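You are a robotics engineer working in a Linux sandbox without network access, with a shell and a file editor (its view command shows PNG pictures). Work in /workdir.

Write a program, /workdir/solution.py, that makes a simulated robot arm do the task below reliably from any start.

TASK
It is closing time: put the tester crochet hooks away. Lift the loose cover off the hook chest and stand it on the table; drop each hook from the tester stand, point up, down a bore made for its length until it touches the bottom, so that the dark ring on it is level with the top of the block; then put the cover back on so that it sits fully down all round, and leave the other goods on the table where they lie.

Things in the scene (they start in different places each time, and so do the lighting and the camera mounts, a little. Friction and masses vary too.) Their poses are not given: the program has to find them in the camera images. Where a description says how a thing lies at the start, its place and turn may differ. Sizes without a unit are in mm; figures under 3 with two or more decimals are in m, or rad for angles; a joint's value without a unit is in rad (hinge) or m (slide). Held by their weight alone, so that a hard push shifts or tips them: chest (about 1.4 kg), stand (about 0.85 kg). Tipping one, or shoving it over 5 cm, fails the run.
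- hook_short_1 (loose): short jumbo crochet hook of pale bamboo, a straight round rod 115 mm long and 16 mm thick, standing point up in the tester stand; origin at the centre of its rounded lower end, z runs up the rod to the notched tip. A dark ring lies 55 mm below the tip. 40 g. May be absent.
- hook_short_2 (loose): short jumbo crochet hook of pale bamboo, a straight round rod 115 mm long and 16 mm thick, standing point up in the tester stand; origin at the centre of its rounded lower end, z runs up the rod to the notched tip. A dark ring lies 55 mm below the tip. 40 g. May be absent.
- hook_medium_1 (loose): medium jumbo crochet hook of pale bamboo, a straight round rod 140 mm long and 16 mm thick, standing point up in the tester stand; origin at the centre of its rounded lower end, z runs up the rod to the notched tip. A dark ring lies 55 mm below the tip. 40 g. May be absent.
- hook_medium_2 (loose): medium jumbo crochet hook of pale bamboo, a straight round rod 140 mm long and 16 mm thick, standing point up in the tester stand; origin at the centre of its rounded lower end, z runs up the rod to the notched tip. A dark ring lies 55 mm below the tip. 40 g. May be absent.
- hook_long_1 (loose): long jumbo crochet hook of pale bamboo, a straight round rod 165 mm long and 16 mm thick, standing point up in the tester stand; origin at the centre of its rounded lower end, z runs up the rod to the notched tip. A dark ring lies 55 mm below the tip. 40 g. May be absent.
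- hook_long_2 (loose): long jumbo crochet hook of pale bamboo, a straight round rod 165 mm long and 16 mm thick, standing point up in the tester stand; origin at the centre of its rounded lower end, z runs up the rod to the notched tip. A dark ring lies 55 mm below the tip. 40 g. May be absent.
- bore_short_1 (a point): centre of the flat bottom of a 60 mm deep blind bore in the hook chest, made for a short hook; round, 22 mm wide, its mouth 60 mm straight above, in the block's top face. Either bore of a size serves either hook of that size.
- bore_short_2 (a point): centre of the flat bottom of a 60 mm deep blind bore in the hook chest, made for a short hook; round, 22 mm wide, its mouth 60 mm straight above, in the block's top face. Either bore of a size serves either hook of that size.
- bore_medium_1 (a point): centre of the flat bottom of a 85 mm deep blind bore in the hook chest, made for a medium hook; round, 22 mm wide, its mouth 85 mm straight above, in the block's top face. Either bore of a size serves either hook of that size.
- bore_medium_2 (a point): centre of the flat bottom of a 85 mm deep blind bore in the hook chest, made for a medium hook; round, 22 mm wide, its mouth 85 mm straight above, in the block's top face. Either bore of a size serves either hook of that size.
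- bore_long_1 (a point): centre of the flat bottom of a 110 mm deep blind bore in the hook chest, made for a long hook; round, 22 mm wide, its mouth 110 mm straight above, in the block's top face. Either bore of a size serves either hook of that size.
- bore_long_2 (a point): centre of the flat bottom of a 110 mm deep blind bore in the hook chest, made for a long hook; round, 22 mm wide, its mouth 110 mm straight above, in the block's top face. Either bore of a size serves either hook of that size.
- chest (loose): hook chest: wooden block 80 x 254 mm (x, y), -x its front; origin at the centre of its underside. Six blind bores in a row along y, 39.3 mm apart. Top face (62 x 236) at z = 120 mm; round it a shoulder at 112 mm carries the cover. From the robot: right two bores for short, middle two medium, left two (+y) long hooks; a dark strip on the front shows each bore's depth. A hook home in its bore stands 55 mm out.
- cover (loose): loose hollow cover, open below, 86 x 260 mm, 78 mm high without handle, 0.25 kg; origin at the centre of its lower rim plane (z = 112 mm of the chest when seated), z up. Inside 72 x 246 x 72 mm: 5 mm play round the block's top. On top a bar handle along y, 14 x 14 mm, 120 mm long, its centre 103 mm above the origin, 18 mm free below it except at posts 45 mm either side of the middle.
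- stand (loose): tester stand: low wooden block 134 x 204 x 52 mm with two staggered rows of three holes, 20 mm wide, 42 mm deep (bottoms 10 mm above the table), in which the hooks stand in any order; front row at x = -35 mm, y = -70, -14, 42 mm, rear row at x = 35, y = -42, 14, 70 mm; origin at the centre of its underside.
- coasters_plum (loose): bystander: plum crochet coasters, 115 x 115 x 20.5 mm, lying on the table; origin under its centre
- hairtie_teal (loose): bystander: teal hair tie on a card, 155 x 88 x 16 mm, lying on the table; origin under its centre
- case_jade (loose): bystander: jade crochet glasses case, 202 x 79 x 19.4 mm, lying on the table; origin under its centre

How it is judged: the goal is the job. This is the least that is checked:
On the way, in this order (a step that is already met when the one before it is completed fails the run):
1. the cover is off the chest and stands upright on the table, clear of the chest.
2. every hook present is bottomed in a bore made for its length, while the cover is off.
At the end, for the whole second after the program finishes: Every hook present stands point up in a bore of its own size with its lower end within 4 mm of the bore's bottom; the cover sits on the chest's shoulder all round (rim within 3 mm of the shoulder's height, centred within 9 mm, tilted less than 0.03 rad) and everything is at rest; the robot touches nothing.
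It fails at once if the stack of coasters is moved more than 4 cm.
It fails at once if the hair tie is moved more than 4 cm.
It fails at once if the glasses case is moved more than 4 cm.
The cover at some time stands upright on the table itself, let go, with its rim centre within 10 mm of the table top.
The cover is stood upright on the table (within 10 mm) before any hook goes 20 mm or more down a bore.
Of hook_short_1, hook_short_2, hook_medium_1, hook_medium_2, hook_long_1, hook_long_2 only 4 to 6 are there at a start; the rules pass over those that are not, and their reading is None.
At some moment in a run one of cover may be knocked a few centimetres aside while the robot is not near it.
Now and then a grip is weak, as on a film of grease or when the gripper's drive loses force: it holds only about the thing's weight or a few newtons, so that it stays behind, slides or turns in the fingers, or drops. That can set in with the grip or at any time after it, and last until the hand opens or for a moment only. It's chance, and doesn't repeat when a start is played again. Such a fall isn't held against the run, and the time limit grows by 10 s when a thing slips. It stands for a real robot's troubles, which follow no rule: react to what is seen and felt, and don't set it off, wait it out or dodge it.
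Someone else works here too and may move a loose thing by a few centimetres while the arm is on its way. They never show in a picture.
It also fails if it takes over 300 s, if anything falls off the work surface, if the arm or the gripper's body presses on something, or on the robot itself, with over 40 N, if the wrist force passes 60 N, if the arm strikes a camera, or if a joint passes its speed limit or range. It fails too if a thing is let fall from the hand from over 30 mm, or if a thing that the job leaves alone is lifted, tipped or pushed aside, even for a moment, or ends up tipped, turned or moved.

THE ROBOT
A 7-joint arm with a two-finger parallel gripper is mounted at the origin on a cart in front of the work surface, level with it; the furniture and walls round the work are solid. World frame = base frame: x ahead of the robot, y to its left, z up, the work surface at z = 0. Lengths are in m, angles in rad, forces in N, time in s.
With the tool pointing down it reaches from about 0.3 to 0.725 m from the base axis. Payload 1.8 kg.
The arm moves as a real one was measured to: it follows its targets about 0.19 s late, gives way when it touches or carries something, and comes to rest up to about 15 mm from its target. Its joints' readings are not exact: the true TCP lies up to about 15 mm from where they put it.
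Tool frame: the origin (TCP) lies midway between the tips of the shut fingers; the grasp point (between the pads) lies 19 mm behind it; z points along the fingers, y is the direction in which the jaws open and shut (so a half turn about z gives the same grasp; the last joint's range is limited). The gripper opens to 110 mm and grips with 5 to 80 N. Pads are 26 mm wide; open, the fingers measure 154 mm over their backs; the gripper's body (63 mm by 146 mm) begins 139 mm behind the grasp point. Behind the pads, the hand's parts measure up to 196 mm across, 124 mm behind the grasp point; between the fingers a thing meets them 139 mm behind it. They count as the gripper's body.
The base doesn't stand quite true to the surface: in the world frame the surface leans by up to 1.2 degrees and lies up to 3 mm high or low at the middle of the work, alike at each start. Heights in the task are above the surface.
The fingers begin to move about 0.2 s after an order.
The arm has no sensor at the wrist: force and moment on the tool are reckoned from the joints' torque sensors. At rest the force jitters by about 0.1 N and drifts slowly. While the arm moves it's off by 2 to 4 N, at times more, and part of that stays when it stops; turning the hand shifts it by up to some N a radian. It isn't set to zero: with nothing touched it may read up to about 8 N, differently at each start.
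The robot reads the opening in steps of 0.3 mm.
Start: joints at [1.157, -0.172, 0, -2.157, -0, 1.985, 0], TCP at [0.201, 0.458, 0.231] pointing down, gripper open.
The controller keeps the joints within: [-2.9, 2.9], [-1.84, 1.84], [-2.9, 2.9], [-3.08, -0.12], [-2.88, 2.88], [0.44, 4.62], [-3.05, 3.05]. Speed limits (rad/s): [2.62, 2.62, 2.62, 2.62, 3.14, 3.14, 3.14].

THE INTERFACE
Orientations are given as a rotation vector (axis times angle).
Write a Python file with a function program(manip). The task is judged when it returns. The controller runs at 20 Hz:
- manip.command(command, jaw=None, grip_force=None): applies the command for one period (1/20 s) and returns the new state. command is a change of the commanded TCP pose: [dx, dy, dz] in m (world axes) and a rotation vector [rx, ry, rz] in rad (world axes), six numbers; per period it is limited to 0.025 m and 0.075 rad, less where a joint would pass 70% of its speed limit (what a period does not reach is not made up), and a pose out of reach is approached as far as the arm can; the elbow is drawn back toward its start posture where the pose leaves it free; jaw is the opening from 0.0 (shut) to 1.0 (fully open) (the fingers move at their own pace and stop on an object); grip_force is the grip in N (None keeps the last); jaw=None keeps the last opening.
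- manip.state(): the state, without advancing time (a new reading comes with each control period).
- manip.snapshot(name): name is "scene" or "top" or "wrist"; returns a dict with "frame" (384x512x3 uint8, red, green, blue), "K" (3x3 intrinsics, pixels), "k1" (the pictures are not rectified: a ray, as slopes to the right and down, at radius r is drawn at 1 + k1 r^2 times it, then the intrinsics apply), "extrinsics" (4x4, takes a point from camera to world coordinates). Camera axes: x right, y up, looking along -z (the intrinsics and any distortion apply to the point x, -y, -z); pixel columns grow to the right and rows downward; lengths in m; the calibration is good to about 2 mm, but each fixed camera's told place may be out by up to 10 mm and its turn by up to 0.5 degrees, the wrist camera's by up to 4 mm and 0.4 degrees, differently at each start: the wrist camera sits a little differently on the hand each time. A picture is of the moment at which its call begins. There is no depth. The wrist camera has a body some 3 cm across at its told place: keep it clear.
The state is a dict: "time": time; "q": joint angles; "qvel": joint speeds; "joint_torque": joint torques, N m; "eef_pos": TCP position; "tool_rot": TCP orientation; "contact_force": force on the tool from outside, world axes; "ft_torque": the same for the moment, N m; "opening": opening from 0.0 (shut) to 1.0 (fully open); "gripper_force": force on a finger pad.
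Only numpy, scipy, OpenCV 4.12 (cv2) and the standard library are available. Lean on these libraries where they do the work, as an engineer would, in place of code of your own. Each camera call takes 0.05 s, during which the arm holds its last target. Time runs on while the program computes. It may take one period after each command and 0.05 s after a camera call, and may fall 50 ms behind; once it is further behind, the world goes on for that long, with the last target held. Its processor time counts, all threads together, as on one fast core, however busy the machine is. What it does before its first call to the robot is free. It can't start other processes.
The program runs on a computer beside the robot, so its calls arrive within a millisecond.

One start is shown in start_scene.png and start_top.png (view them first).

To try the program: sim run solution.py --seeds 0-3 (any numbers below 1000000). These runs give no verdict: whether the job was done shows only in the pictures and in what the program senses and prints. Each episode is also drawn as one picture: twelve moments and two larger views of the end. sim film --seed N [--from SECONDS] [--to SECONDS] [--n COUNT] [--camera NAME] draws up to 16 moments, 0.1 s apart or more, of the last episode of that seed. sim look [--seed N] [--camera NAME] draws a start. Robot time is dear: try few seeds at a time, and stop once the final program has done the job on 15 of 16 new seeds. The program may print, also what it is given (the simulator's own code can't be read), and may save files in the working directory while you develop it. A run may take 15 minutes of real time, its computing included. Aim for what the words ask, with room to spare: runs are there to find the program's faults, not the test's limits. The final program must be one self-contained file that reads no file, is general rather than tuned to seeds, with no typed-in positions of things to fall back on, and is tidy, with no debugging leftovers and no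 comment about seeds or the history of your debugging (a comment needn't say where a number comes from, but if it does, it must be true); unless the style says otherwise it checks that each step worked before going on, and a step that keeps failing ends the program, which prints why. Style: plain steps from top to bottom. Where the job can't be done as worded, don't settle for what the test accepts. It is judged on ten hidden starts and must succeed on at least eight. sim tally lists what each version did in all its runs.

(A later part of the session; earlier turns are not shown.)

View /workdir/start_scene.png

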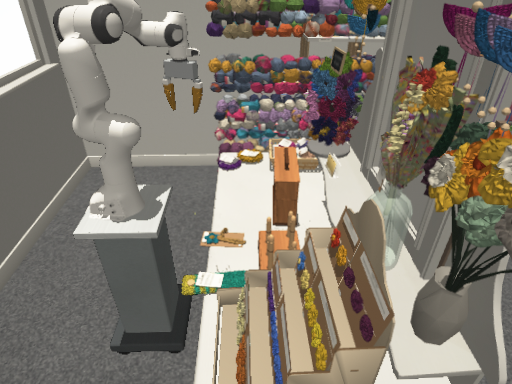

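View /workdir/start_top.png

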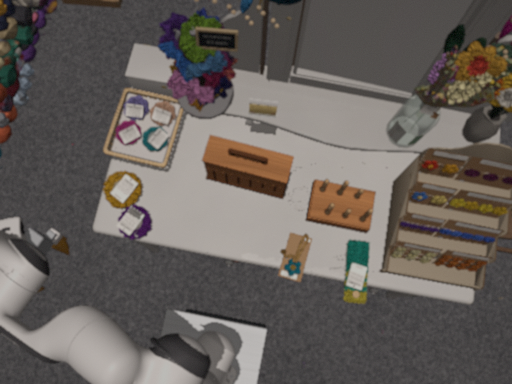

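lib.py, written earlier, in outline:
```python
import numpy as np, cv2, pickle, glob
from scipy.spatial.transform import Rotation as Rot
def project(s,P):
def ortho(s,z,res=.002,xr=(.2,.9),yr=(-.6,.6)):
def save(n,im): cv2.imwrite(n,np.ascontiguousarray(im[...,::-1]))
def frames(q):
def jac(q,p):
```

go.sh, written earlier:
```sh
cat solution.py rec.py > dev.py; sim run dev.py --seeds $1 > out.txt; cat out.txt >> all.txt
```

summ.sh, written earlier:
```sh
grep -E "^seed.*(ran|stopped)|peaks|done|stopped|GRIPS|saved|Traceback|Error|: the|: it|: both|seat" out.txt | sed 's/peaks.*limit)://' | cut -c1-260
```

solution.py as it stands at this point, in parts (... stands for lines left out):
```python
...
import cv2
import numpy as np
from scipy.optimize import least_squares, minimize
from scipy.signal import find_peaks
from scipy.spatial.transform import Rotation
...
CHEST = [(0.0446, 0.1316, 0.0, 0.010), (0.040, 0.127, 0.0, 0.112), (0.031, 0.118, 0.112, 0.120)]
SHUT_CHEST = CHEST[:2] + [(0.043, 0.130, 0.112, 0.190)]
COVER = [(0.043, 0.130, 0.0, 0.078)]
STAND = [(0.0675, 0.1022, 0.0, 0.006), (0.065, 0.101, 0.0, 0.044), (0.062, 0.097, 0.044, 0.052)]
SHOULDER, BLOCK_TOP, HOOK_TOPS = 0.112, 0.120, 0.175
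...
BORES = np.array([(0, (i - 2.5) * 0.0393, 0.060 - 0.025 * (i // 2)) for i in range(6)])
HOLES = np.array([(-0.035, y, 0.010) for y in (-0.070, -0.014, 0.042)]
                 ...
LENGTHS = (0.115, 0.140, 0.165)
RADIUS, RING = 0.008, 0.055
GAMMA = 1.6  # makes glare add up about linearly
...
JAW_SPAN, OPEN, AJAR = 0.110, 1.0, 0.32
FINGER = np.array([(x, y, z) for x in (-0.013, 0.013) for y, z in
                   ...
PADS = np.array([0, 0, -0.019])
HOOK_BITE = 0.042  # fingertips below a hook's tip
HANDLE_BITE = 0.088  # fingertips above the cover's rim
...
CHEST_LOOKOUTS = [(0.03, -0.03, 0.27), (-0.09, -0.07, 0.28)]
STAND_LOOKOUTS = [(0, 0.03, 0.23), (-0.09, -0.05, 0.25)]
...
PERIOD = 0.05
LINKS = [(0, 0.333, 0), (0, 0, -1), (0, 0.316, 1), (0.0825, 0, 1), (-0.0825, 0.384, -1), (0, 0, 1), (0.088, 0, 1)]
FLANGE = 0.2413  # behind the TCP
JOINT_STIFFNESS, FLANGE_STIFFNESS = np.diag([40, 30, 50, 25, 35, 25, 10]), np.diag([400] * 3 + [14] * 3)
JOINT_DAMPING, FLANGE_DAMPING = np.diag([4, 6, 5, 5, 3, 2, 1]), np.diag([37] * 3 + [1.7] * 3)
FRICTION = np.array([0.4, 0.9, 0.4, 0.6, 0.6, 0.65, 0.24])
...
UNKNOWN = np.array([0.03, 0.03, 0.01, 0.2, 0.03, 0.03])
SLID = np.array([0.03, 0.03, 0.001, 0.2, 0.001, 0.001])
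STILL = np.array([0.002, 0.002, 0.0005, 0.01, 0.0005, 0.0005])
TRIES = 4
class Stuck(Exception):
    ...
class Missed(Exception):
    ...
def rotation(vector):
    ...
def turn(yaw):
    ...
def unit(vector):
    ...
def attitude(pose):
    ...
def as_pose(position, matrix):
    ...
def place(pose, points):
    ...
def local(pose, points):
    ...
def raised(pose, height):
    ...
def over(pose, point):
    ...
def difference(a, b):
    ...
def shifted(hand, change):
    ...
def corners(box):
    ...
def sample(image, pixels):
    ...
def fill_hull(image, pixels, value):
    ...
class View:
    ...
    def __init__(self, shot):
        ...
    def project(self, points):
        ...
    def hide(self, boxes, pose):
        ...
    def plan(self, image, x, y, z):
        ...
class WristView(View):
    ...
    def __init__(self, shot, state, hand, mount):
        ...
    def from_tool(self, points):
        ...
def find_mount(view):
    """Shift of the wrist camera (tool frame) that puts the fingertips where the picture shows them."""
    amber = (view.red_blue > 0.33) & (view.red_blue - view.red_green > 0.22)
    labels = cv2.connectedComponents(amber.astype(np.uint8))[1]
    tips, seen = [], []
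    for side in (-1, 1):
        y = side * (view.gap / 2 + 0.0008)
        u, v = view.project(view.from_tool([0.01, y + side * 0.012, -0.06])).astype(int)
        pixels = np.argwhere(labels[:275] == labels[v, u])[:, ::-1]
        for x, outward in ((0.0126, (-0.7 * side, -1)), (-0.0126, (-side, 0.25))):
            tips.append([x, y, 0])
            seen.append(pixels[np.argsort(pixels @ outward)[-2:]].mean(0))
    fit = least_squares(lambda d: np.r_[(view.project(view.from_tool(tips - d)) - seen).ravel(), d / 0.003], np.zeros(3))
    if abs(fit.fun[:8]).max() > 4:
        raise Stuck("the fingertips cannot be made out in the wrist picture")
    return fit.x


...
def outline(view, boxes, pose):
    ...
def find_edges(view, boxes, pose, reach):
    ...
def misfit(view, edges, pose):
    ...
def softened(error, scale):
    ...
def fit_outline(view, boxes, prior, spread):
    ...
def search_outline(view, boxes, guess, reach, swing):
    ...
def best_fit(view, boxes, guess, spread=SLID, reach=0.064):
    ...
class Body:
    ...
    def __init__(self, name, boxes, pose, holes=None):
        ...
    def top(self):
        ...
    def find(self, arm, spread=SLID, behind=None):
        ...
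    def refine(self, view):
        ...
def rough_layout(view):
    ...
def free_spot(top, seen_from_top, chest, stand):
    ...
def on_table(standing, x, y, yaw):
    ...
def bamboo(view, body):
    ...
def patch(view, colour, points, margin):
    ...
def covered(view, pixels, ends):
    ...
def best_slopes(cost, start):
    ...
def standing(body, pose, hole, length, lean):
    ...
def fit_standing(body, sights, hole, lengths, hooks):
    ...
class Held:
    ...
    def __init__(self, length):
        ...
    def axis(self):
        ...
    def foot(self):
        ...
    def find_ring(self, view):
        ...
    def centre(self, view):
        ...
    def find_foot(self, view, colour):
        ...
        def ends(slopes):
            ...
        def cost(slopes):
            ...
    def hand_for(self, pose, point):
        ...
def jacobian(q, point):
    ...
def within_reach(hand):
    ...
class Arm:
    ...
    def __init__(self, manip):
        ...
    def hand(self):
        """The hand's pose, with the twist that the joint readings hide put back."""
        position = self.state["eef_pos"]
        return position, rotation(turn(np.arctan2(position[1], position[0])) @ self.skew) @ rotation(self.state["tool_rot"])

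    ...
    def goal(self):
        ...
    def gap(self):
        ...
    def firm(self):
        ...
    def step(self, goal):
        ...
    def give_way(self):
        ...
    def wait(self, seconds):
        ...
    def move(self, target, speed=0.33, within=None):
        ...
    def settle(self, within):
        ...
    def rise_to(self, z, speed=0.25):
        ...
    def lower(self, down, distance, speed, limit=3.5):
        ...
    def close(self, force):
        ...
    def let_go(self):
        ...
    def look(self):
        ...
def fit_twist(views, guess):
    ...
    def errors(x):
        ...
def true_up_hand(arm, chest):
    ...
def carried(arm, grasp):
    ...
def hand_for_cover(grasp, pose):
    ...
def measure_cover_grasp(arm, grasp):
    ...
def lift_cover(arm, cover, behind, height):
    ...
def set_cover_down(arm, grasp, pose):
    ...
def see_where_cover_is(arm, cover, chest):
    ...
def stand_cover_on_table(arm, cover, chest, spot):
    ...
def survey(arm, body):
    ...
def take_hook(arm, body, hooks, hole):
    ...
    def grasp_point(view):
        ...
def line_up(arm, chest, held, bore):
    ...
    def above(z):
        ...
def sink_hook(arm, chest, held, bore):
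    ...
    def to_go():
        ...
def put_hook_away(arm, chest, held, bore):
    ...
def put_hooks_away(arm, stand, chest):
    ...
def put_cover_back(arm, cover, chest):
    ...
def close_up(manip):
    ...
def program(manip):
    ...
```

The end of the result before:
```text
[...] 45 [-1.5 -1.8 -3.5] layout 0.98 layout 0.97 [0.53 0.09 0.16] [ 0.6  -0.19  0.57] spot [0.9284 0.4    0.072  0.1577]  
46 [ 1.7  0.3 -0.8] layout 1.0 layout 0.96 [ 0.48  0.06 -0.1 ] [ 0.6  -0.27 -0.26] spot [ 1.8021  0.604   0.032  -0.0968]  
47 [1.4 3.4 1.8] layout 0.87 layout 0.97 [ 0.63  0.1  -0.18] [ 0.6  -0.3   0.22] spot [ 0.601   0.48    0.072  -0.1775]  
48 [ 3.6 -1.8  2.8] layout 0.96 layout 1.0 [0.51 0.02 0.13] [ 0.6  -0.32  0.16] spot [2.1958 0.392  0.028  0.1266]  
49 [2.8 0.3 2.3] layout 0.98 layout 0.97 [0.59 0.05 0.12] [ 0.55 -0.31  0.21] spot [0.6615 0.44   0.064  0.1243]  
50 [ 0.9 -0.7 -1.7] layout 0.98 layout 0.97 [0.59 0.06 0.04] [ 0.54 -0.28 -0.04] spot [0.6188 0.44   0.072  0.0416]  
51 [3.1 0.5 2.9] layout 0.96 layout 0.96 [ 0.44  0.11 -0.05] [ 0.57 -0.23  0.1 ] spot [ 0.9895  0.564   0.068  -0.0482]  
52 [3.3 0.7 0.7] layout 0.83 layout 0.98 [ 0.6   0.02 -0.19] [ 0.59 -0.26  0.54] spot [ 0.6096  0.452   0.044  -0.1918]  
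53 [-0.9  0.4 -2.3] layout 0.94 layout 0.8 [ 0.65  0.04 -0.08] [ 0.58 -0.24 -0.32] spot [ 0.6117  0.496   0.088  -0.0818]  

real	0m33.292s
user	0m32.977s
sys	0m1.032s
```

```bash
cd /workdir && for s in $(seq 200 208) $(seq 222 236); do echo $s $(sim look --seed $s --camera top | sed 's/picture: //'); done > looks.txt; python3 - <<'E'
from lib import *
D=[pickle.load(open(f,'rb'))['top']['frame'] for f in sorted(glob.glob('d/start*'))]
for l in open('looks.txt'):
    s,p=l.split()[:2]; im=cv2.resize(cv2.imread(p)[...,::-1],(512,384),interpolation=cv2.INTER_AREA).astype('f4')
    e=[np.corrcoef(im.ravel(),d.ravel())[0,1] for d in D]; print(s,np.argmax(e),round(max(e),2),end=' | ')
ims=[cv2.imread(f'pics/film_50_{s}.png')[675:] for s in (101,103,104,105,106,107)]
cv2.imwrite('m.png',cv2.resize(np.vstack([np.hstack(ims[i:i+2]) for i in (0,2,4)]),None,fx=.75,fy=.75,interpolation=cv2.INTER_AREA))
E
```

View /workdir/m.png

```text
200 13 1.0 | 201 14 1.0 | 202 12 1.0 | 203 15 1.0 | 204 16 1.0 | 205 17 1.0 | 206 18 1.0 | 207 19 1.0 | 208 21 1.0 | 222 35 1.0 | 223 34 1.0 | 224 36 1.0 | 225 37 1.0 | 226 38 1.0 | 227 39 1.0 | 228 40 1.0 | 229 41 1.0 | 230 43 1.0 | 231 42 1.0 | 232 44 1.0 | 233 46 1.0 | 234 45 1.0 | 235 47 1.0 | 236 48 1.0 |
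```

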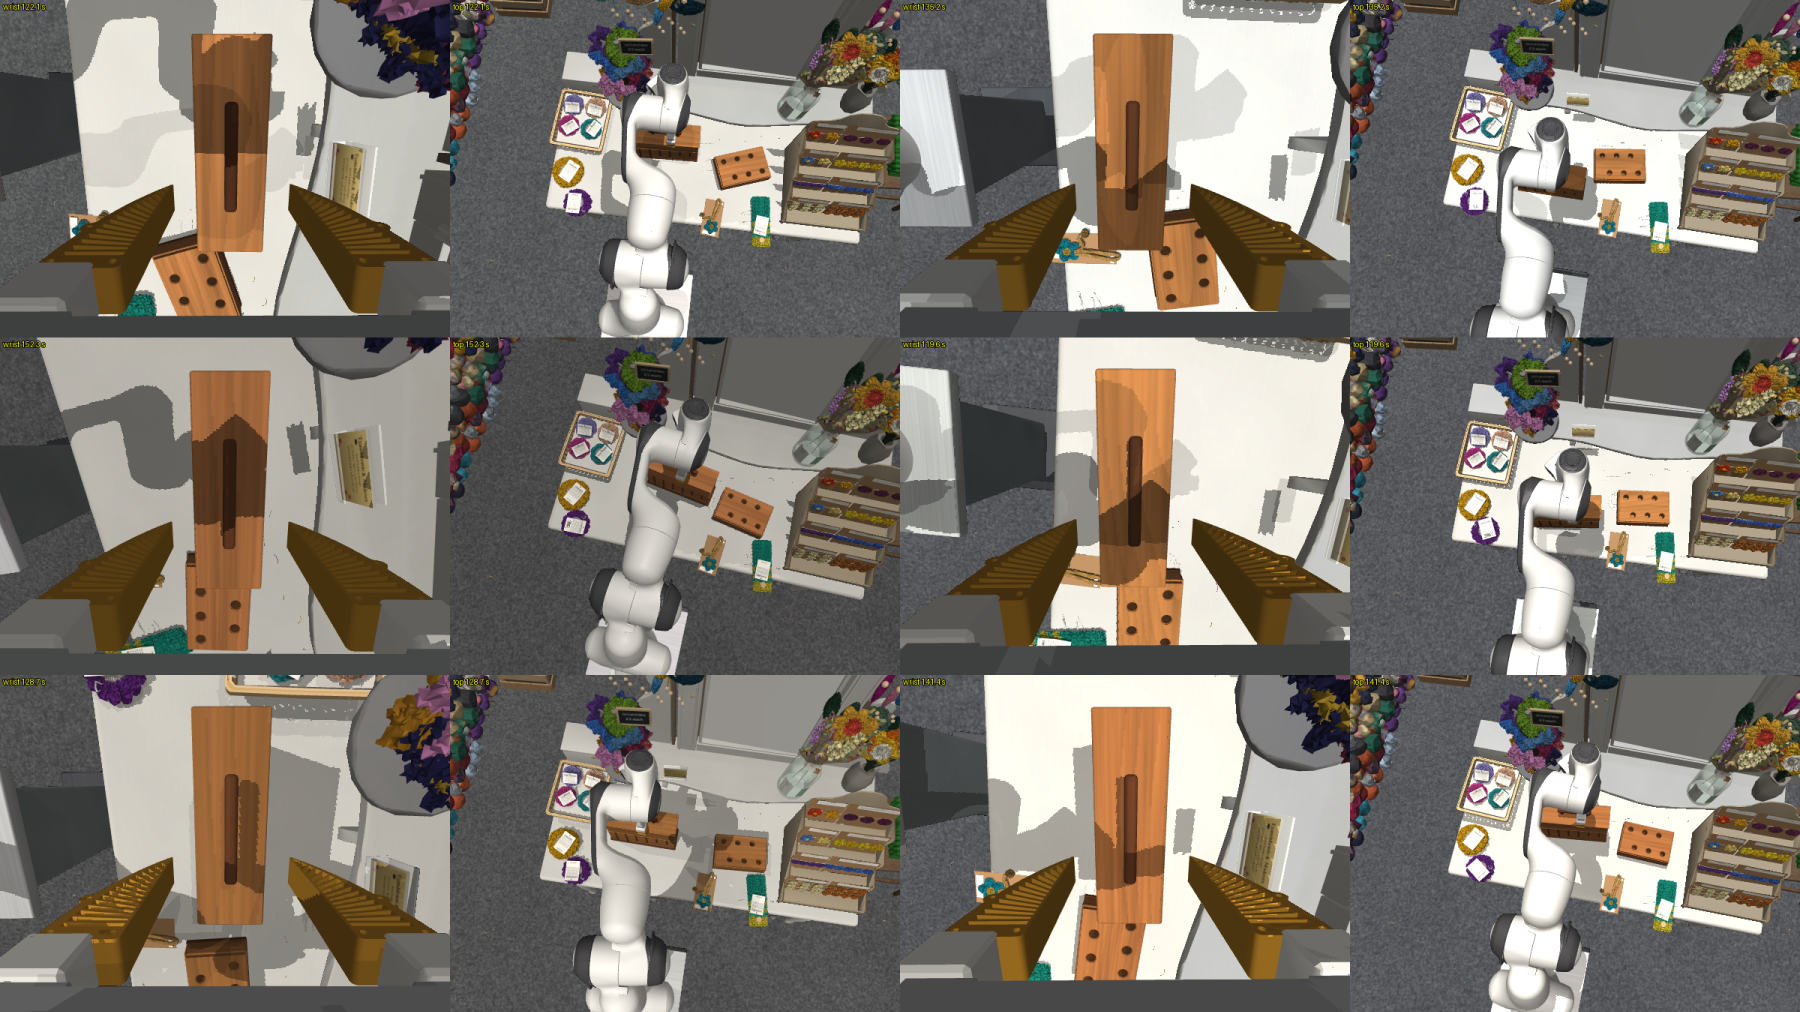

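```bash
cd /workdir && sh go.sh 100,102,205,225,234,236; sh summ.sh
```

```text
seed 100: ran (144.57 s, 3.17 s of it while the program computed)
   {'wrist_N': 6.84, 'joint_speed': 0.43}; upsets: ['cover knocked at 20.6 s']
    142.6 seat [ 0.0006 -0.0001  0.0002] [-0.003   0.0053 -0.0019]
    done: 6 hooks are in the chest and its cover is on
    GRIPS []
    saved d/run_222376839.pkl
seed 102: ran (166.76 s, 6.61 s of it while the program computed)
   {'wrist_N': 7.11, 'joint_speed': 0.4}; upsets: ['cover knocked at 58.9 s']
    moving a hook: the grip on the hook is weak
    moving a hook: the grip on the hook is weak
    164.6 seat [ 0.0008 -0.0008  0.0004] [-0.0063 -0.0049 -0.005 ]
    done: 6 hooks are in the chest and its cover is on
    GRIPS [(64.06, 4.1), (93.18, 12.7), (93.23, 9.3), (104.64, 7.5), (104.69, 2.5), (105.09, 24.4), (153.94, 45.0)]
    saved d/run_222359855.pkl
seed 205: ran (124.3 s, 3.6 s of it while the program computed)
   {'wrist_N': 5.82, 'joint_speed': 0.3}; upsets: ['cover knocked at 51.8 s']
    moving a hook: the grip on the hook is weak
    122.2 seat [ 0.001  -0.0007 -0.0004] [-0.0037 -0.0047  0.0012]
    done: 4 hooks are in the chest and its cover is on
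    GRIPS [(28.79, 19.9), (40.41, 25.0), (111.94, 45.0)]
    saved d/run_222305547.pkl
seed 225: ran (126.87 s, 3.22 s of it while the program computed)
   {'wrist_N': 6.4, 'joint_speed': 0.45}; upsets: ['cover knocked at 17.1 s']
    124.9 seat [ 0.0014 -0.0007 -0.0005] [-0.0032 -0.0013 -0.0014]
    done: 4 hooks are in the chest and its cover is on
    GRIPS []
    saved d/run_222211584.pkl
seed 234: ran (109.01 s, 2.46 s of it while the program computed)
   {'wrist_N': 7.6, 'joint_speed': 0.37}; upsets: ['cover knocked at 17.4 s']
    107.2 seat [ 0.0008 -0.0004 -0.001 ] [-0.0041 -0.0005 -0.0016]
    done: 4 hooks are in the chest and its cover is on
    GRIPS []
    saved d/run_222454920.pkl
seed 236: ran (109.39 s, 4.79 s of it while the program computed)
   {'wrist_N': 7.2, 'joint_speed': 0.4}; upsets: ['cover knocked at 46.0 s']
    107.5 seat [-0.0004 -0.0008 -0.0001] [-0.0022  0.0025  0.0016]
    done: 4 hooks are in the chest and its cover is on
    GRIPS [(47.13, 18.5), (57.53, 25.1), (97.13, 45.0)]
    saved d/run_222551176.pkl
```

```bash
cd /workdir && python3 - <<'E'
import re,numpy as np
np.set_printoptions(precision=4,suppress=True,linewidth=200)
L=open('out.txt').read().split('\n')
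def nums(l): return [float(x) for x in re.findall(r'-?\d+\.?\d*(?:e-?\d+)?',l.replace('np.float64','').replace('float32',''))]
g=lambda p:[nums(l) for l in L if re.search(p,l)]
print('find',np.sort([x[-1] for x in g(r'\d (chest|stand|cover) \[')])[:8])
print('refine',np.sort([x[-1] for x in g('refine')])[:8])
print('foot',np.sort([x[-1] for x in g(' foot ')])[:8])
print('sunk',np.sort([x[-1] for x in g(' sunk ')]))
print('cover at',np.sort([x[7] for x in g('cover at')])[:8])
print('grasp',np.sort([x[7] for x in g(' grasp ')])[:8])
h=[x[2:-2] for x in g(' hole ')]
print('evid',np.sort([max(x) for x in h if -30<max(x)<130]))
print('len margin',np.sort([sorted(x)[-1]-sorted(x)[-2] for x in h if len(x)>1 and max(x)>40])[:10])
print('twist',[x[-1] for x in g('twist')])
E
grep -E "survey" out.txt
```

```text
find [0.7  0.71 0.71 0.75 0.78 0.8  0.81 0.82]
refine [0.74 0.75 0.75 0.77 0.78 0.78 0.78 0.79]
foot [0.82 0.83 0.83 0.83 0.83 0.84 0.84 0.84]
sunk [-0.0016 -0.0008  0.      0.0007  0.0009  0.0013  0.0015  0.0015  0.0015  0.0015  0.0016  0.002   0.002   0.0021  0.0021  0.0021  0.0022  0.0027  0.0028  0.0031  0.0035  0.0035  0.0039  0.0039
  0.0048  0.0048  0.0049  0.0056]
cover at [0.92 0.93 0.94 0.96 0.97 0.98 0.98 0.99]
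grasp [0.77 0.77 0.8  0.81 0.85 0.87 0.93 0.93]
evid []
len margin [44. 44. 56. 56. 58. 58. 66. 66. 71. 71.]
twist [0.30771299902225274, 0.7004300137138918, 0.3144587704313283, 0.35917332612524, 0.33781480884740933, 0.42979541676139515]
    22.9 survey {0: 0.14, 1: 0.115, 2: 0.165, 3: 0.115, 4: 0.14, 5: 0.165}
    23.2 survey {0: 0.14, 1: 0.14, 2: 0.165, 3: 0.115, 4: 0.165, 5: 0.115}
    69.9 survey {0: 0.14, 1: 0.14, 3: 0.115, 5: 0.115}
    98.8 survey {0: 0.14, 3: 0.115, 5: 0.115}
    22.7 survey {0: 0.115, 1: 0.14, 2: 0.14, 5: 0.165}
    72.7 survey {0: 0.115, 1: 0.14}
    35.3 survey {0: 0.115, 1: 0.14, 3: 0.115, 4: 0.165}
    22.1 survey {0: 0.165, 1: 0.115, 2: 0.14, 4: 0.115}
    22.6 survey {1: 0.165, 2: 0.14, 4: 0.115, 5: 0.115}
```

```bash
cd /workdir && sed -n '/^seed 225: /,/survey/p' out.txt | grep -v hole | cut -c1-170; sim tally | tail -5
```

```text
seed 225: ran (126.87 s, 3.22 s of it while the program computed)
  peaks (forces smoothed over 0.04 s; joint_speed as a share of its limit): {'wrist_N': 6.4, 'joint_speed': 0.45}; upsets: ['cover knocked at 17.1 s']
  printed:
    0.0 layout 0.94
    0.0 layout 0.97
    3.4 chest [ 0.5133  0.1198  0.0046 -0.1485 -0.019  -0.004 ] 1.0
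    4.7 chest [ 0.5161  0.1214  0.0065 -0.1439 -0.02   -0.023 ] 0.96
    6.4 chest [ 0.5151  0.1216  0.004  -0.1417 -0.0225 -0.0197] 0.98
    6.4 twist [0.0191 0.0158 0.0125] [ 0.5108  0.1267  0.0043 -0.1309 -0.0006 -0.0028] 0.35917332612524
    6.4 spot [ 2.9288  0.396   0.092  -0.1309] [-0.0045  0.0114]
    7.4 cover [ 0.5104  0.1264  0.1162 -0.1298 -0.0005 -0.0028] 0.97
    9.2 cover refine [ 0.0001  0.0009 -0.0001  0.0023 -0.      0.    ] 0.97
    11.0 grasp [ 0.0004  0.0005 -0.0005  0.0037  0.0031 -0.0009] 0.97 0.0114
    13.9 grasp [-0.0001 -0.0002 -0.0002 -0.     -0.0033 -0.0005] 0.77 0.0114
    15.7 touch [-1.0557 -1.4103  6.0345] [-0.0007  0.0001 -0.0017]
    15.8 cover down [ 0.0014  0.0001 -0.0014]
    18.6 cover at [ 0.4232  0.0976  0.0037 -0.1283 -0.0008 -0.0014] 0.97 [-0.083  -0.0403 -0.0004]
    20.0 cover [ 0.4232  0.0975  0.0037 -0.1278 -0.0008 -0.0014] 0.81
    22.3 cover refine [ 0.0001  0.0021  0.      0.0075 -0.     -0.    ] 0.78
    24.1 grasp [ 0.     -0.0006 -0.0004 -0.0007  0.0013 -0.0001] 0.77 0.0114
    27.4 grasp [ 0.     -0.0001 -0.0001  0.0001 -0.0022 -0.0002] 0.81 0.0114
    29.1 touch [-5.322  -2.3882 15.9805] [ 0.      0.0001 -0.0003]
    29.3 cover down [ 0.0009  0.0002 -0.0016]
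    31.8 cover at [ 0.3967  0.0897  0.0033 -0.1398  0.0022 -0.0032] 1.03 [-0.1082 -0.0516 -0.0008]
    33.8 stand [ 0.6263 -0.2251  0.0087  0.3076 -0.0006 -0.0028] 0.98
    35.3 stand [ 0.6255 -0.2257  0.0085  0.308  -0.0006 -0.0029] 0.93
    35.3 survey {0: 0.115, 1: 0.14, 3: 0.115, 4: 0.165}
version 10, dev.py: 8 runs, on seeds 5-12; peak wrist force 35 N, highest fall 7 mm, largest shift of a thing to be left alone 0 mm
version 11, dev.py: 4 runs, on seeds 0,5-6,8; peak wrist force 7 N, highest fall 0 mm, largest shift of a thing to be left alone 0 mm
version 12, solution.py as it stands: 8 runs, on seeds 100-107; peak wrist force 7 N, highest fall 0 mm, largest shift of a thing to be left alone 0 mm
version 13, dev.py: 2 runs, on seeds 100,102; peak wrist force 6 N, highest fall 0 mm, largest shift of a thing to be left alone 0 mm
version 14, dev.py: 6 runs, on seeds 100,102,205,225,234,236; peak wrist force 8 N, highest fall 0 mm, largest shift of a thing to be left alone 0 mm
```

```bash
cd /workdir && python3 - <<'E'
exec(open('ed.py').read())
rep('''    fit = least_squares(lambda d: np.r_[(view.project(view.from_tool(tips - d)) - seen).ravel(), d / 0.003], np.zeros(3))
''','''    fit = least_squares(lambda d: np.r_[(view.project(view.from_tool(tips - d)) - seen).ravel(), d / 0.003],
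                        np.zeros(3))
''')
rep('''        return position, rotation(turn(np.arctan2(position[1], position[0])) @ self.skew) @ rotation(self.state["tool_rot"])
''','''        twist = turn(np.arctan2(position[1], position[0])) @ self.skew
        return position, rotation(twist) @ rotation(self.state["tool_rot"])
''')
rep('''TRIES = 4
''','''
WORK_AREA_MIDDLE = np.array([0.5, 0, 0, 0, 0, 0])  # straight ahead, half way through the arm's reach
TRIES = 4
''')
rep('''WORK_AREA_MIDDLE = np.array([0.5, 0, 0, 0, 0, 0])  # straight ahead, half way through the arm's reach

# How far''','''
# How far''')
done()
E
grep -v "^ *dbg(" withdbg.py > solution.py; grep -nE "dbg|seed|pickle|open\(" solution.py; awk 'length>120' solution.py; sed -n 1,66p solution.py; sim run solution.py --seeds 300-307 | tee final2.txt | cut -c1-220
```

```text
"""Put the tester crochet hooks away in the hook chest.

Things are found by fitting their outlines to log colour ratios, which shadows do not change.
The top camera gives the rough layout; all fine work is done with the wrist camera.
A body's pose is (x, y, z, yaw, lean about x, lean about y); the hand's is (position, matrix).
"""
import cv2
import numpy as np
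from scipy.optimize import least_squares, minimize
from scipy.signal import find_peaks
from scipy.spatial.transform import Rotation

cv2.setNumThreads(1)

# Outlines, as boxes (half x, half y, z from, z to); the last box carries the top face.
CHEST = [(0.0446, 0.1316, 0.0, 0.010), (0.040, 0.127, 0.0, 0.112), (0.031, 0.118, 0.112, 0.120)]
SHUT_CHEST = CHEST[:2] + [(0.043, 0.130, 0.112, 0.190)]
COVER = [(0.043, 0.130, 0.0, 0.078)]
STAND = [(0.0675, 0.1022, 0.0, 0.006), (0.065, 0.101, 0.0, 0.044), (0.062, 0.097, 0.044, 0.052)]
SHOULDER, BLOCK_TOP, HOOK_TOPS = 0.112, 0.120, 0.175
# Centres of the bottoms of the chest's bores (short, medium, long) and of the stand's holes.
BORES = np.array([(0, (i - 2.5) * 0.0393, 0.060 - 0.025 * (i // 2)) for i in range(6)])
HOLES = np.array([(-0.035, y, 0.010) for y in (-0.070, -0.014, 0.042)]
                 + [(0.035, y, 0.010) for y in (-0.042, 0.014, 0.070)])
LENGTHS = (0.115, 0.140, 0.165)
RADIUS, RING = 0.008, 0.055
GAMMA = 1.6  # makes glare add up about linearly

# The hand: one finger's hull (tool frame, inner face at y = 0), and where it takes hold.
JAW_SPAN, OPEN, AJAR = 0.110, 1.0, 0.32
FINGER = np.array([(x, y, z) for x in (-0.013, 0.013) for y, z in
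                   [(0, 0), (0.004, 0), (0.022, -0.04), (0.04, -0.085), (0.044, -0.122), (0.045, -0.15), (0, -0.15)]])
PADS = np.array([0, 0, -0.019])
HOOK_BITE = 0.042  # fingertips below a hook's tip
HANDLE_BITE = 0.088  # fingertips above the cover's rim
# Where the hand goes, in a body's own frame, to see the hooks in it.
CHEST_LOOKOUTS = [(0.03, -0.03, 0.27), (-0.09, -0.07, 0.28)]
STAND_LOOKOUTS = [(0, 0.03, 0.23), (-0.09, -0.05, 0.25)]

# The arm: links as (a, d, sine of twist), and a model of how it follows its targets.
PERIOD = 0.05
LINKS = [(0, 0.333, 0), (0, 0, -1), (0, 0.316, 1), (0.0825, 0, 1), (-0.0825, 0.384, -1), (0, 0, 1), (0.088, 0, 1)]
FLANGE = 0.2413  # behind the TCP
JOINT_STIFFNESS, FLANGE_STIFFNESS = np.diag([40, 30, 50, 25, 35, 25, 10]), np.diag([400] * 3 + [14] * 3)
JOINT_DAMPING, FLANGE_DAMPING = np.diag([4, 6, 5, 5, 3, 2, 1]), np.diag([37] * 3 + [1.7] * 3)
FRICTION = np.array([0.4, 0.9, 0.4, 0.6, 0.6, 0.65, 0.24])

# How far a fit may stray from what was known, per pose component.
UNKNOWN = np.array([0.03, 0.03, 0.01, 0.2, 0.03, 0.03])
SLID = np.array([0.03, 0.03, 0.001, 0.2, 0.001, 0.001])
STILL = np.array([0.002, 0.002, 0.0005, 0.01, 0.0005, 0.0005])

WORK_AREA_MIDDLE = np.array([0.5, 0, 0, 0, 0, 0])  # straight ahead, half way through the arm's reach
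TRIES = 4


class Stuck(Exception):
    """A step keeps failing."""


class Missed(Exception):
    """This try did not work, or the thing slipped; it is worth looking again."""


# ---------------------------------------------------------------- geometry

seed 300: ran (107.13 s, 5.48 s of it while the program computed)
  peaks (forces smoothed over 0.04 s; joint_speed as a share of its limit): {'wrist_N': 16.37, 'joint_speed': 0.44}
  printed:
    moving a hook: both bores of that length seem taken
    moving a hook: the hand ran into something
    stopped: the hand ran into something
seed 301: ran (118.33 s, 3.53 s of it while the program computed)
  peaks (forces smoothed over 0.04 s; joint_speed as a share of its limit): {'wrist_N': 6.27, 'joint_speed': 0.36}
  printed:
    done: 4 hooks are in the chest and its cover is on
seed 302: ran (154.27 s, 5.12 s of it while the program computed)
  peaks (forces smoothed over 0.04 s; joint_speed as a share of its limit): {'wrist_N': 6.44, 'joint_speed': 0.35}
  printed:
    moving a hook: the grip on the hook is weak
    done: 6 hooks are in the chest and its cover is on
seed 303: ran (163.47 s, 5.92 s of it while the program computed)
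  peaks (forces smoothed over 0.04 s; joint_speed as a share of its limit): {'wrist_N': 7.13, 'joint_speed': 0.44}; upsets: ['cover knocked at 63.9 s']
  printed:
    moving a hook: the grip on the hook is weak
    moving a hook: the grip on the hook is weak
    done: 6 hooks are in the chest and its cover is on
seed 304: ran (130.07 s, 5.02 s of it while the program computed)
  peaks (forces smoothed over 0.04 s; joint_speed as a share of its limit): {'wrist_N': 7.55, 'joint_speed': 0.39}
  printed:
    done: 5 hooks are in the chest and its cover is on
seed 305: ran (154.95 s, 5.0 s of it while the program computed)
  peaks (forces smoothed over 0.04 s; joint_speed as a share of its limit): {'wrist_N': 5.91, 'joint_speed': 0.38}; upsets: ['cover knocked at 17.8 s']
  printed:
    moving a hook: the grip on the hook is weak
    done: 6 hooks are in the chest and its cover is on
seed 306: ran (106.57 s, 2.92 s of it while the program computed)
  peaks (forces smoothed over 0.04 s; joint_speed as a share of its limit): {'wrist_N': 6.18, 'joint_speed': 0.47}
  printed:
    done: 4 hooks are in the chest and its cover is on
seed 307: ran (151.29 s, 4.14 s of it while the program computed)
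  peaks (forces smoothed over 0.04 s; joint_speed as a share of its limit): {'wrist_N': 5.77, 'joint_speed': 0.35}
  printed:
    taking the cover off: the grip on the cover is weak
    done: 6 hooks are in the chest and its cover is on
seed 300 drawn, picture: /workdir/pics/film_106_300.png
seed 301 drawn, picture: /workdir/pics/film_106_301.png
seed 302 drawn, picture: /workdir/pics/film_106_302.png
seed 303 drawn, picture: /workdir/pics/film_106_303.png
seed 304 drawn, picture: /workdir/pics/film_106_304.png
seed 305 drawn, picture: /workdir/pics/film_106_305.png
seed 306 drawn, picture: /workdir/pics/film_106_306.png
seed 307 drawn, picture: /workdir/pics/film_106_307.png
8 run
```

View /workdir/pics/film_106_300.png

```bash
cd /workdir && sim film --seed 300 --from 70 --to 107 --n 16 --camera wrist; sh go.sh 300; grep -vE "refine|ring|foot|miss|touch" out.txt | cut -c1-150
```

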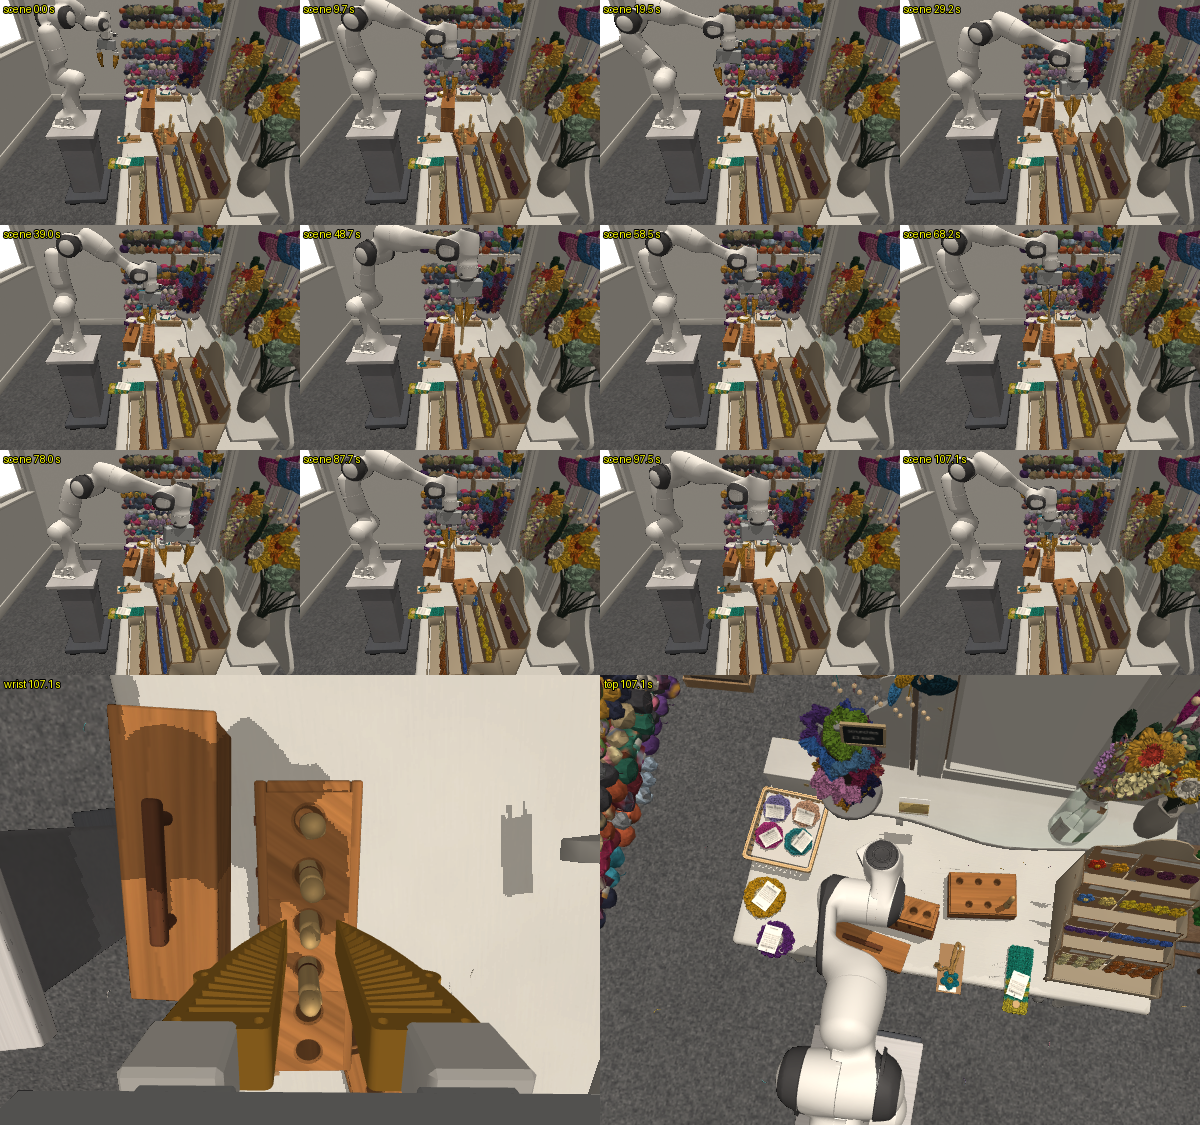

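```text
picture: /workdir/pics/part_1_300.png
seed 300: ran (106.99 s, 3.59 s of it while the program computed)
  peaks (forces smoothed over 0.04 s; joint_speed as a share of its limit): {'wrist_N': 16.48, 'joint_speed': 0.44}
  printed:
    0.0 layout 0.96
    0.0 layout 1.03
    3.6 chest [ 0.5174 -0.0224  0.0048 -0.1467 -0.0184 -0.0024] 0.91
    4.8 chest [ 0.5204 -0.0242  0.0032 -0.1422 -0.0291 -0.0162] 0.97
    6.4 chest [ 0.5186 -0.0206  0.0042 -0.1397 -0.0249 -0.0145] 0.92
    6.4 twist [0.0257 0.0177 0.0195] [ 0.5143 -0.0147  0.0042 -0.1221 -0.0013  0.0003] 0.3410150577550424
    6.4 spot [ 1.3195  0.4     0.048  -0.1221] [-0.007   0.0063]
    7.4 cover [ 0.5143 -0.0146  0.1166 -0.1204 -0.0013  0.0003] 0.93
    10.9 grasp [ 0.0002  0.0002 -0.0005 -0.0013  0.0015 -0.0005] 1.01 0.0114
    13.9 grasp [ 0.0001  0.0004 -0.0009  0.0011  0.005   0.0001] 1.02 0.0114
    16.1 cover down [ 0.0023  0.0002 -0.0017]
    18.6 cover at [ 0.4011  0.0467  0.0024 -0.132   0.0023  0.0005] 0.92 [-0.1198  0.0471 -0.0018]
    20.5 stand [ 0.608  -0.271   0.0091  0.1276 -0.0013  0.0003] 0.98
    21.7 stand [ 0.6078 -0.2718  0.009   0.1252 -0.0013  0.0002] 0.94
    21.7 hole 0 [308, 383, 267] [-0.0054  0.0082]
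    21.7 hole 1 [279, 379, 448] [-0.0056  0.0016]
    21.7 hole 2 [252, 272, 210] [-0.0456 -0.0001]
    21.7 hole 3 [-318, -417, -531] [-0.0424  0.0836]
    21.7 hole 4 [314, 400, 274] [-0.0071  0.0045]
    21.7 hole 5 [314, 415, 514] [-0.0064  0.0026]
    21.7 hole 0 [287, 357, 235] [-0.0054  0.0062]
    21.7 hole 1 [279, 379, 449] [-0.0056  0.0016]
    21.7 hole 2 [252, 272, 210] [-0.0456 -0.0001]
    21.7 hole 3 [-318, -417, -531] [-0.0424  0.0836]
    21.7 hole 4 [314, 400, 274] [-0.0071  0.0045]
    21.7 hole 5 [314, 415, 514] [-0.0064  0.0026]
    21.7 survey {0: 0.14, 1: 0.165, 2: 0.14, 4: 0.14, 5: 0.165}
    23.9 stand [ 0.6091 -0.2711  0.0085  0.1306 -0.0013  0.0001] 0.95
    23.9 hole 5 [565] [-0.0043 -0.0013]
    25.6 hole 5 [958] [-0.0039  0.0029]
    30.2 chest [ 0.5139 -0.0159  0.0047 -0.1235 -0.0013  0.0003] 0.96
    38.5 sunk 0.0017
    40.3 hole 5 [382] [ 0.0028 -0.0133]
    42.5 stand [ 0.6079 -0.2713  0.0098  0.1272 -0.0012  0.0002] 0.86
    42.5 hole 1 [574] [-0.0077 -0.0028]
    44.3 hole 1 [971] [-0.0056  0.004 ]
    49.2 chest [ 0.5138 -0.016   0.0053 -0.1231 -0.0013  0.0003] 0.96
    56.9 sunk 0.0018
    58.7 hole 4 [390] [ 0.005  -0.0174]
    60.4 stand [ 0.6082 -0.2706  0.0099  0.1289 -0.0011  0.0002] 0.93
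    60.4 hole 2 [304] [-0.01    0.0609]
    62.0 hole 2 [641] [-0.009   0.1028]
    66.7 chest [ 0.5139 -0.0158  0.0058 -0.1221 -0.0013  0.0003] 0.99
    73.9 sunk -0.003
    75.8 hole 3 [323] [0.0041 0.0358]
    77.7 stand [ 0.6082 -0.271   0.0099  0.1272 -0.0012  0.0002] 0.98
    77.7 hole 4 [410] [-0.0016  0.0036]
    79.6 hole 4 [1040] [-0.001  -0.0013]
    84.6 chest [ 0.5139 -0.0155  0.0058 -0.1221 -0.0013  0.0003] 0.97
    91.1 sunk 0.0022
    92.9 hole 2 [391] [-0.0044 -0.0175]
    moving a hook: both bores of that length seem taken
    95.5 stand [ 0.608  -0.2712  0.0093  0.1269 -0.0012  0.0001] 0.98
    97.0 stand [ 0.608  -0.2718  0.0086  0.1263 -0.0012  0.0001] 1.0
    97.0 hole 0 [303, 371, 252] [-0.007   0.0064]
    97.0 hole 1 [-245, -319, -401] [-0.0327  0.083 ]
    97.0 hole 2 [-96, -130, -204] [-0.1177 -0.0029]
    97.0 hole 3 [-292, -389, -501] [-0.0376  0.0885]
    97.0 hole 4 [-279, -333, -386] [-0.0438  0.1105]
    97.0 hole 5 [-100, -172, -270] [-0.1056 -0.0288]
    97.0 hole 0 [303, 371, 252] [-0.007   0.0064]
    97.0 hole 1 [-245, -319, -401] [-0.0327  0.083 ]
    97.0 hole 2 [-96, -130, -204] [-0.1177 -0.0029]
    97.0 hole 3 [-292, -389, -501] [-0.0376  0.0885]
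    97.0 hole 4 [-279, -333, -386] [-0.0438  0.1105]
    97.0 hole 5 [-100, -172, -270] [-0.1056 -0.0288]
    97.0 survey {0: 0.14}
    99.4 chest [ 0.5149 -0.0152  0.0061 -0.1206 -0.0013 -0.0001] 0.94
    101.1 chest [ 0.5143 -0.0151  0.0041 -0.1217 -0.0013 -0.0002] 1.0
    101.1 hole 0 [-245, -322, -317] [ 0.031  -0.0072]
    101.1 hole 1 [-232, -337, -278] [0.0041 0.0846]
    101.1 hole 2 [179, 257, 168] [-0.0087 -0.024 ]
    101.1 hole 3 [178, 136, 80] [ 0.0084 -0.0321]
    101.1 hole 4 [185, 247] [ 0.0054 -0.0162]
    101.1 hole 5 [217, 309] [-0.001  -0.0174]
    101.1 hole 0 [-245, -322, -317] [ 0.031  -0.0072]
    101.1 hole 1 [-232, -337, -447] [0.0041 0.0846]
    101.1 hole 2 [179, 257, 168] [-0.0087 -0.024 ]
    101.1 hole 3 [178, 136, 80] [ 0.0084 -0.0321]
    101.1 hole 4 [185, 247] [ 0.0054 -0.0162]
    101.1 hole 5 [217, 309] [-0.001  -0.0174]
    101.1 survey {2: 0.14, 3: 0.115, 4: 0.165, 5: 0.165}
    103.3 chest [ 0.515  -0.014   0.0046 -0.1173 -0.0013 -0.0002] 0.92
    103.3 hole 3 [267] [ 0.0115 -0.0171]
    moving a hook: the hand ran into something
    stopped: the hand ran into something
    GRIPS [(67.15, 13.9)]
    saved d/run_223811934.pkl
seed 300 drawn, picture: /workdir/pics/film_107_300.png
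1 run
```

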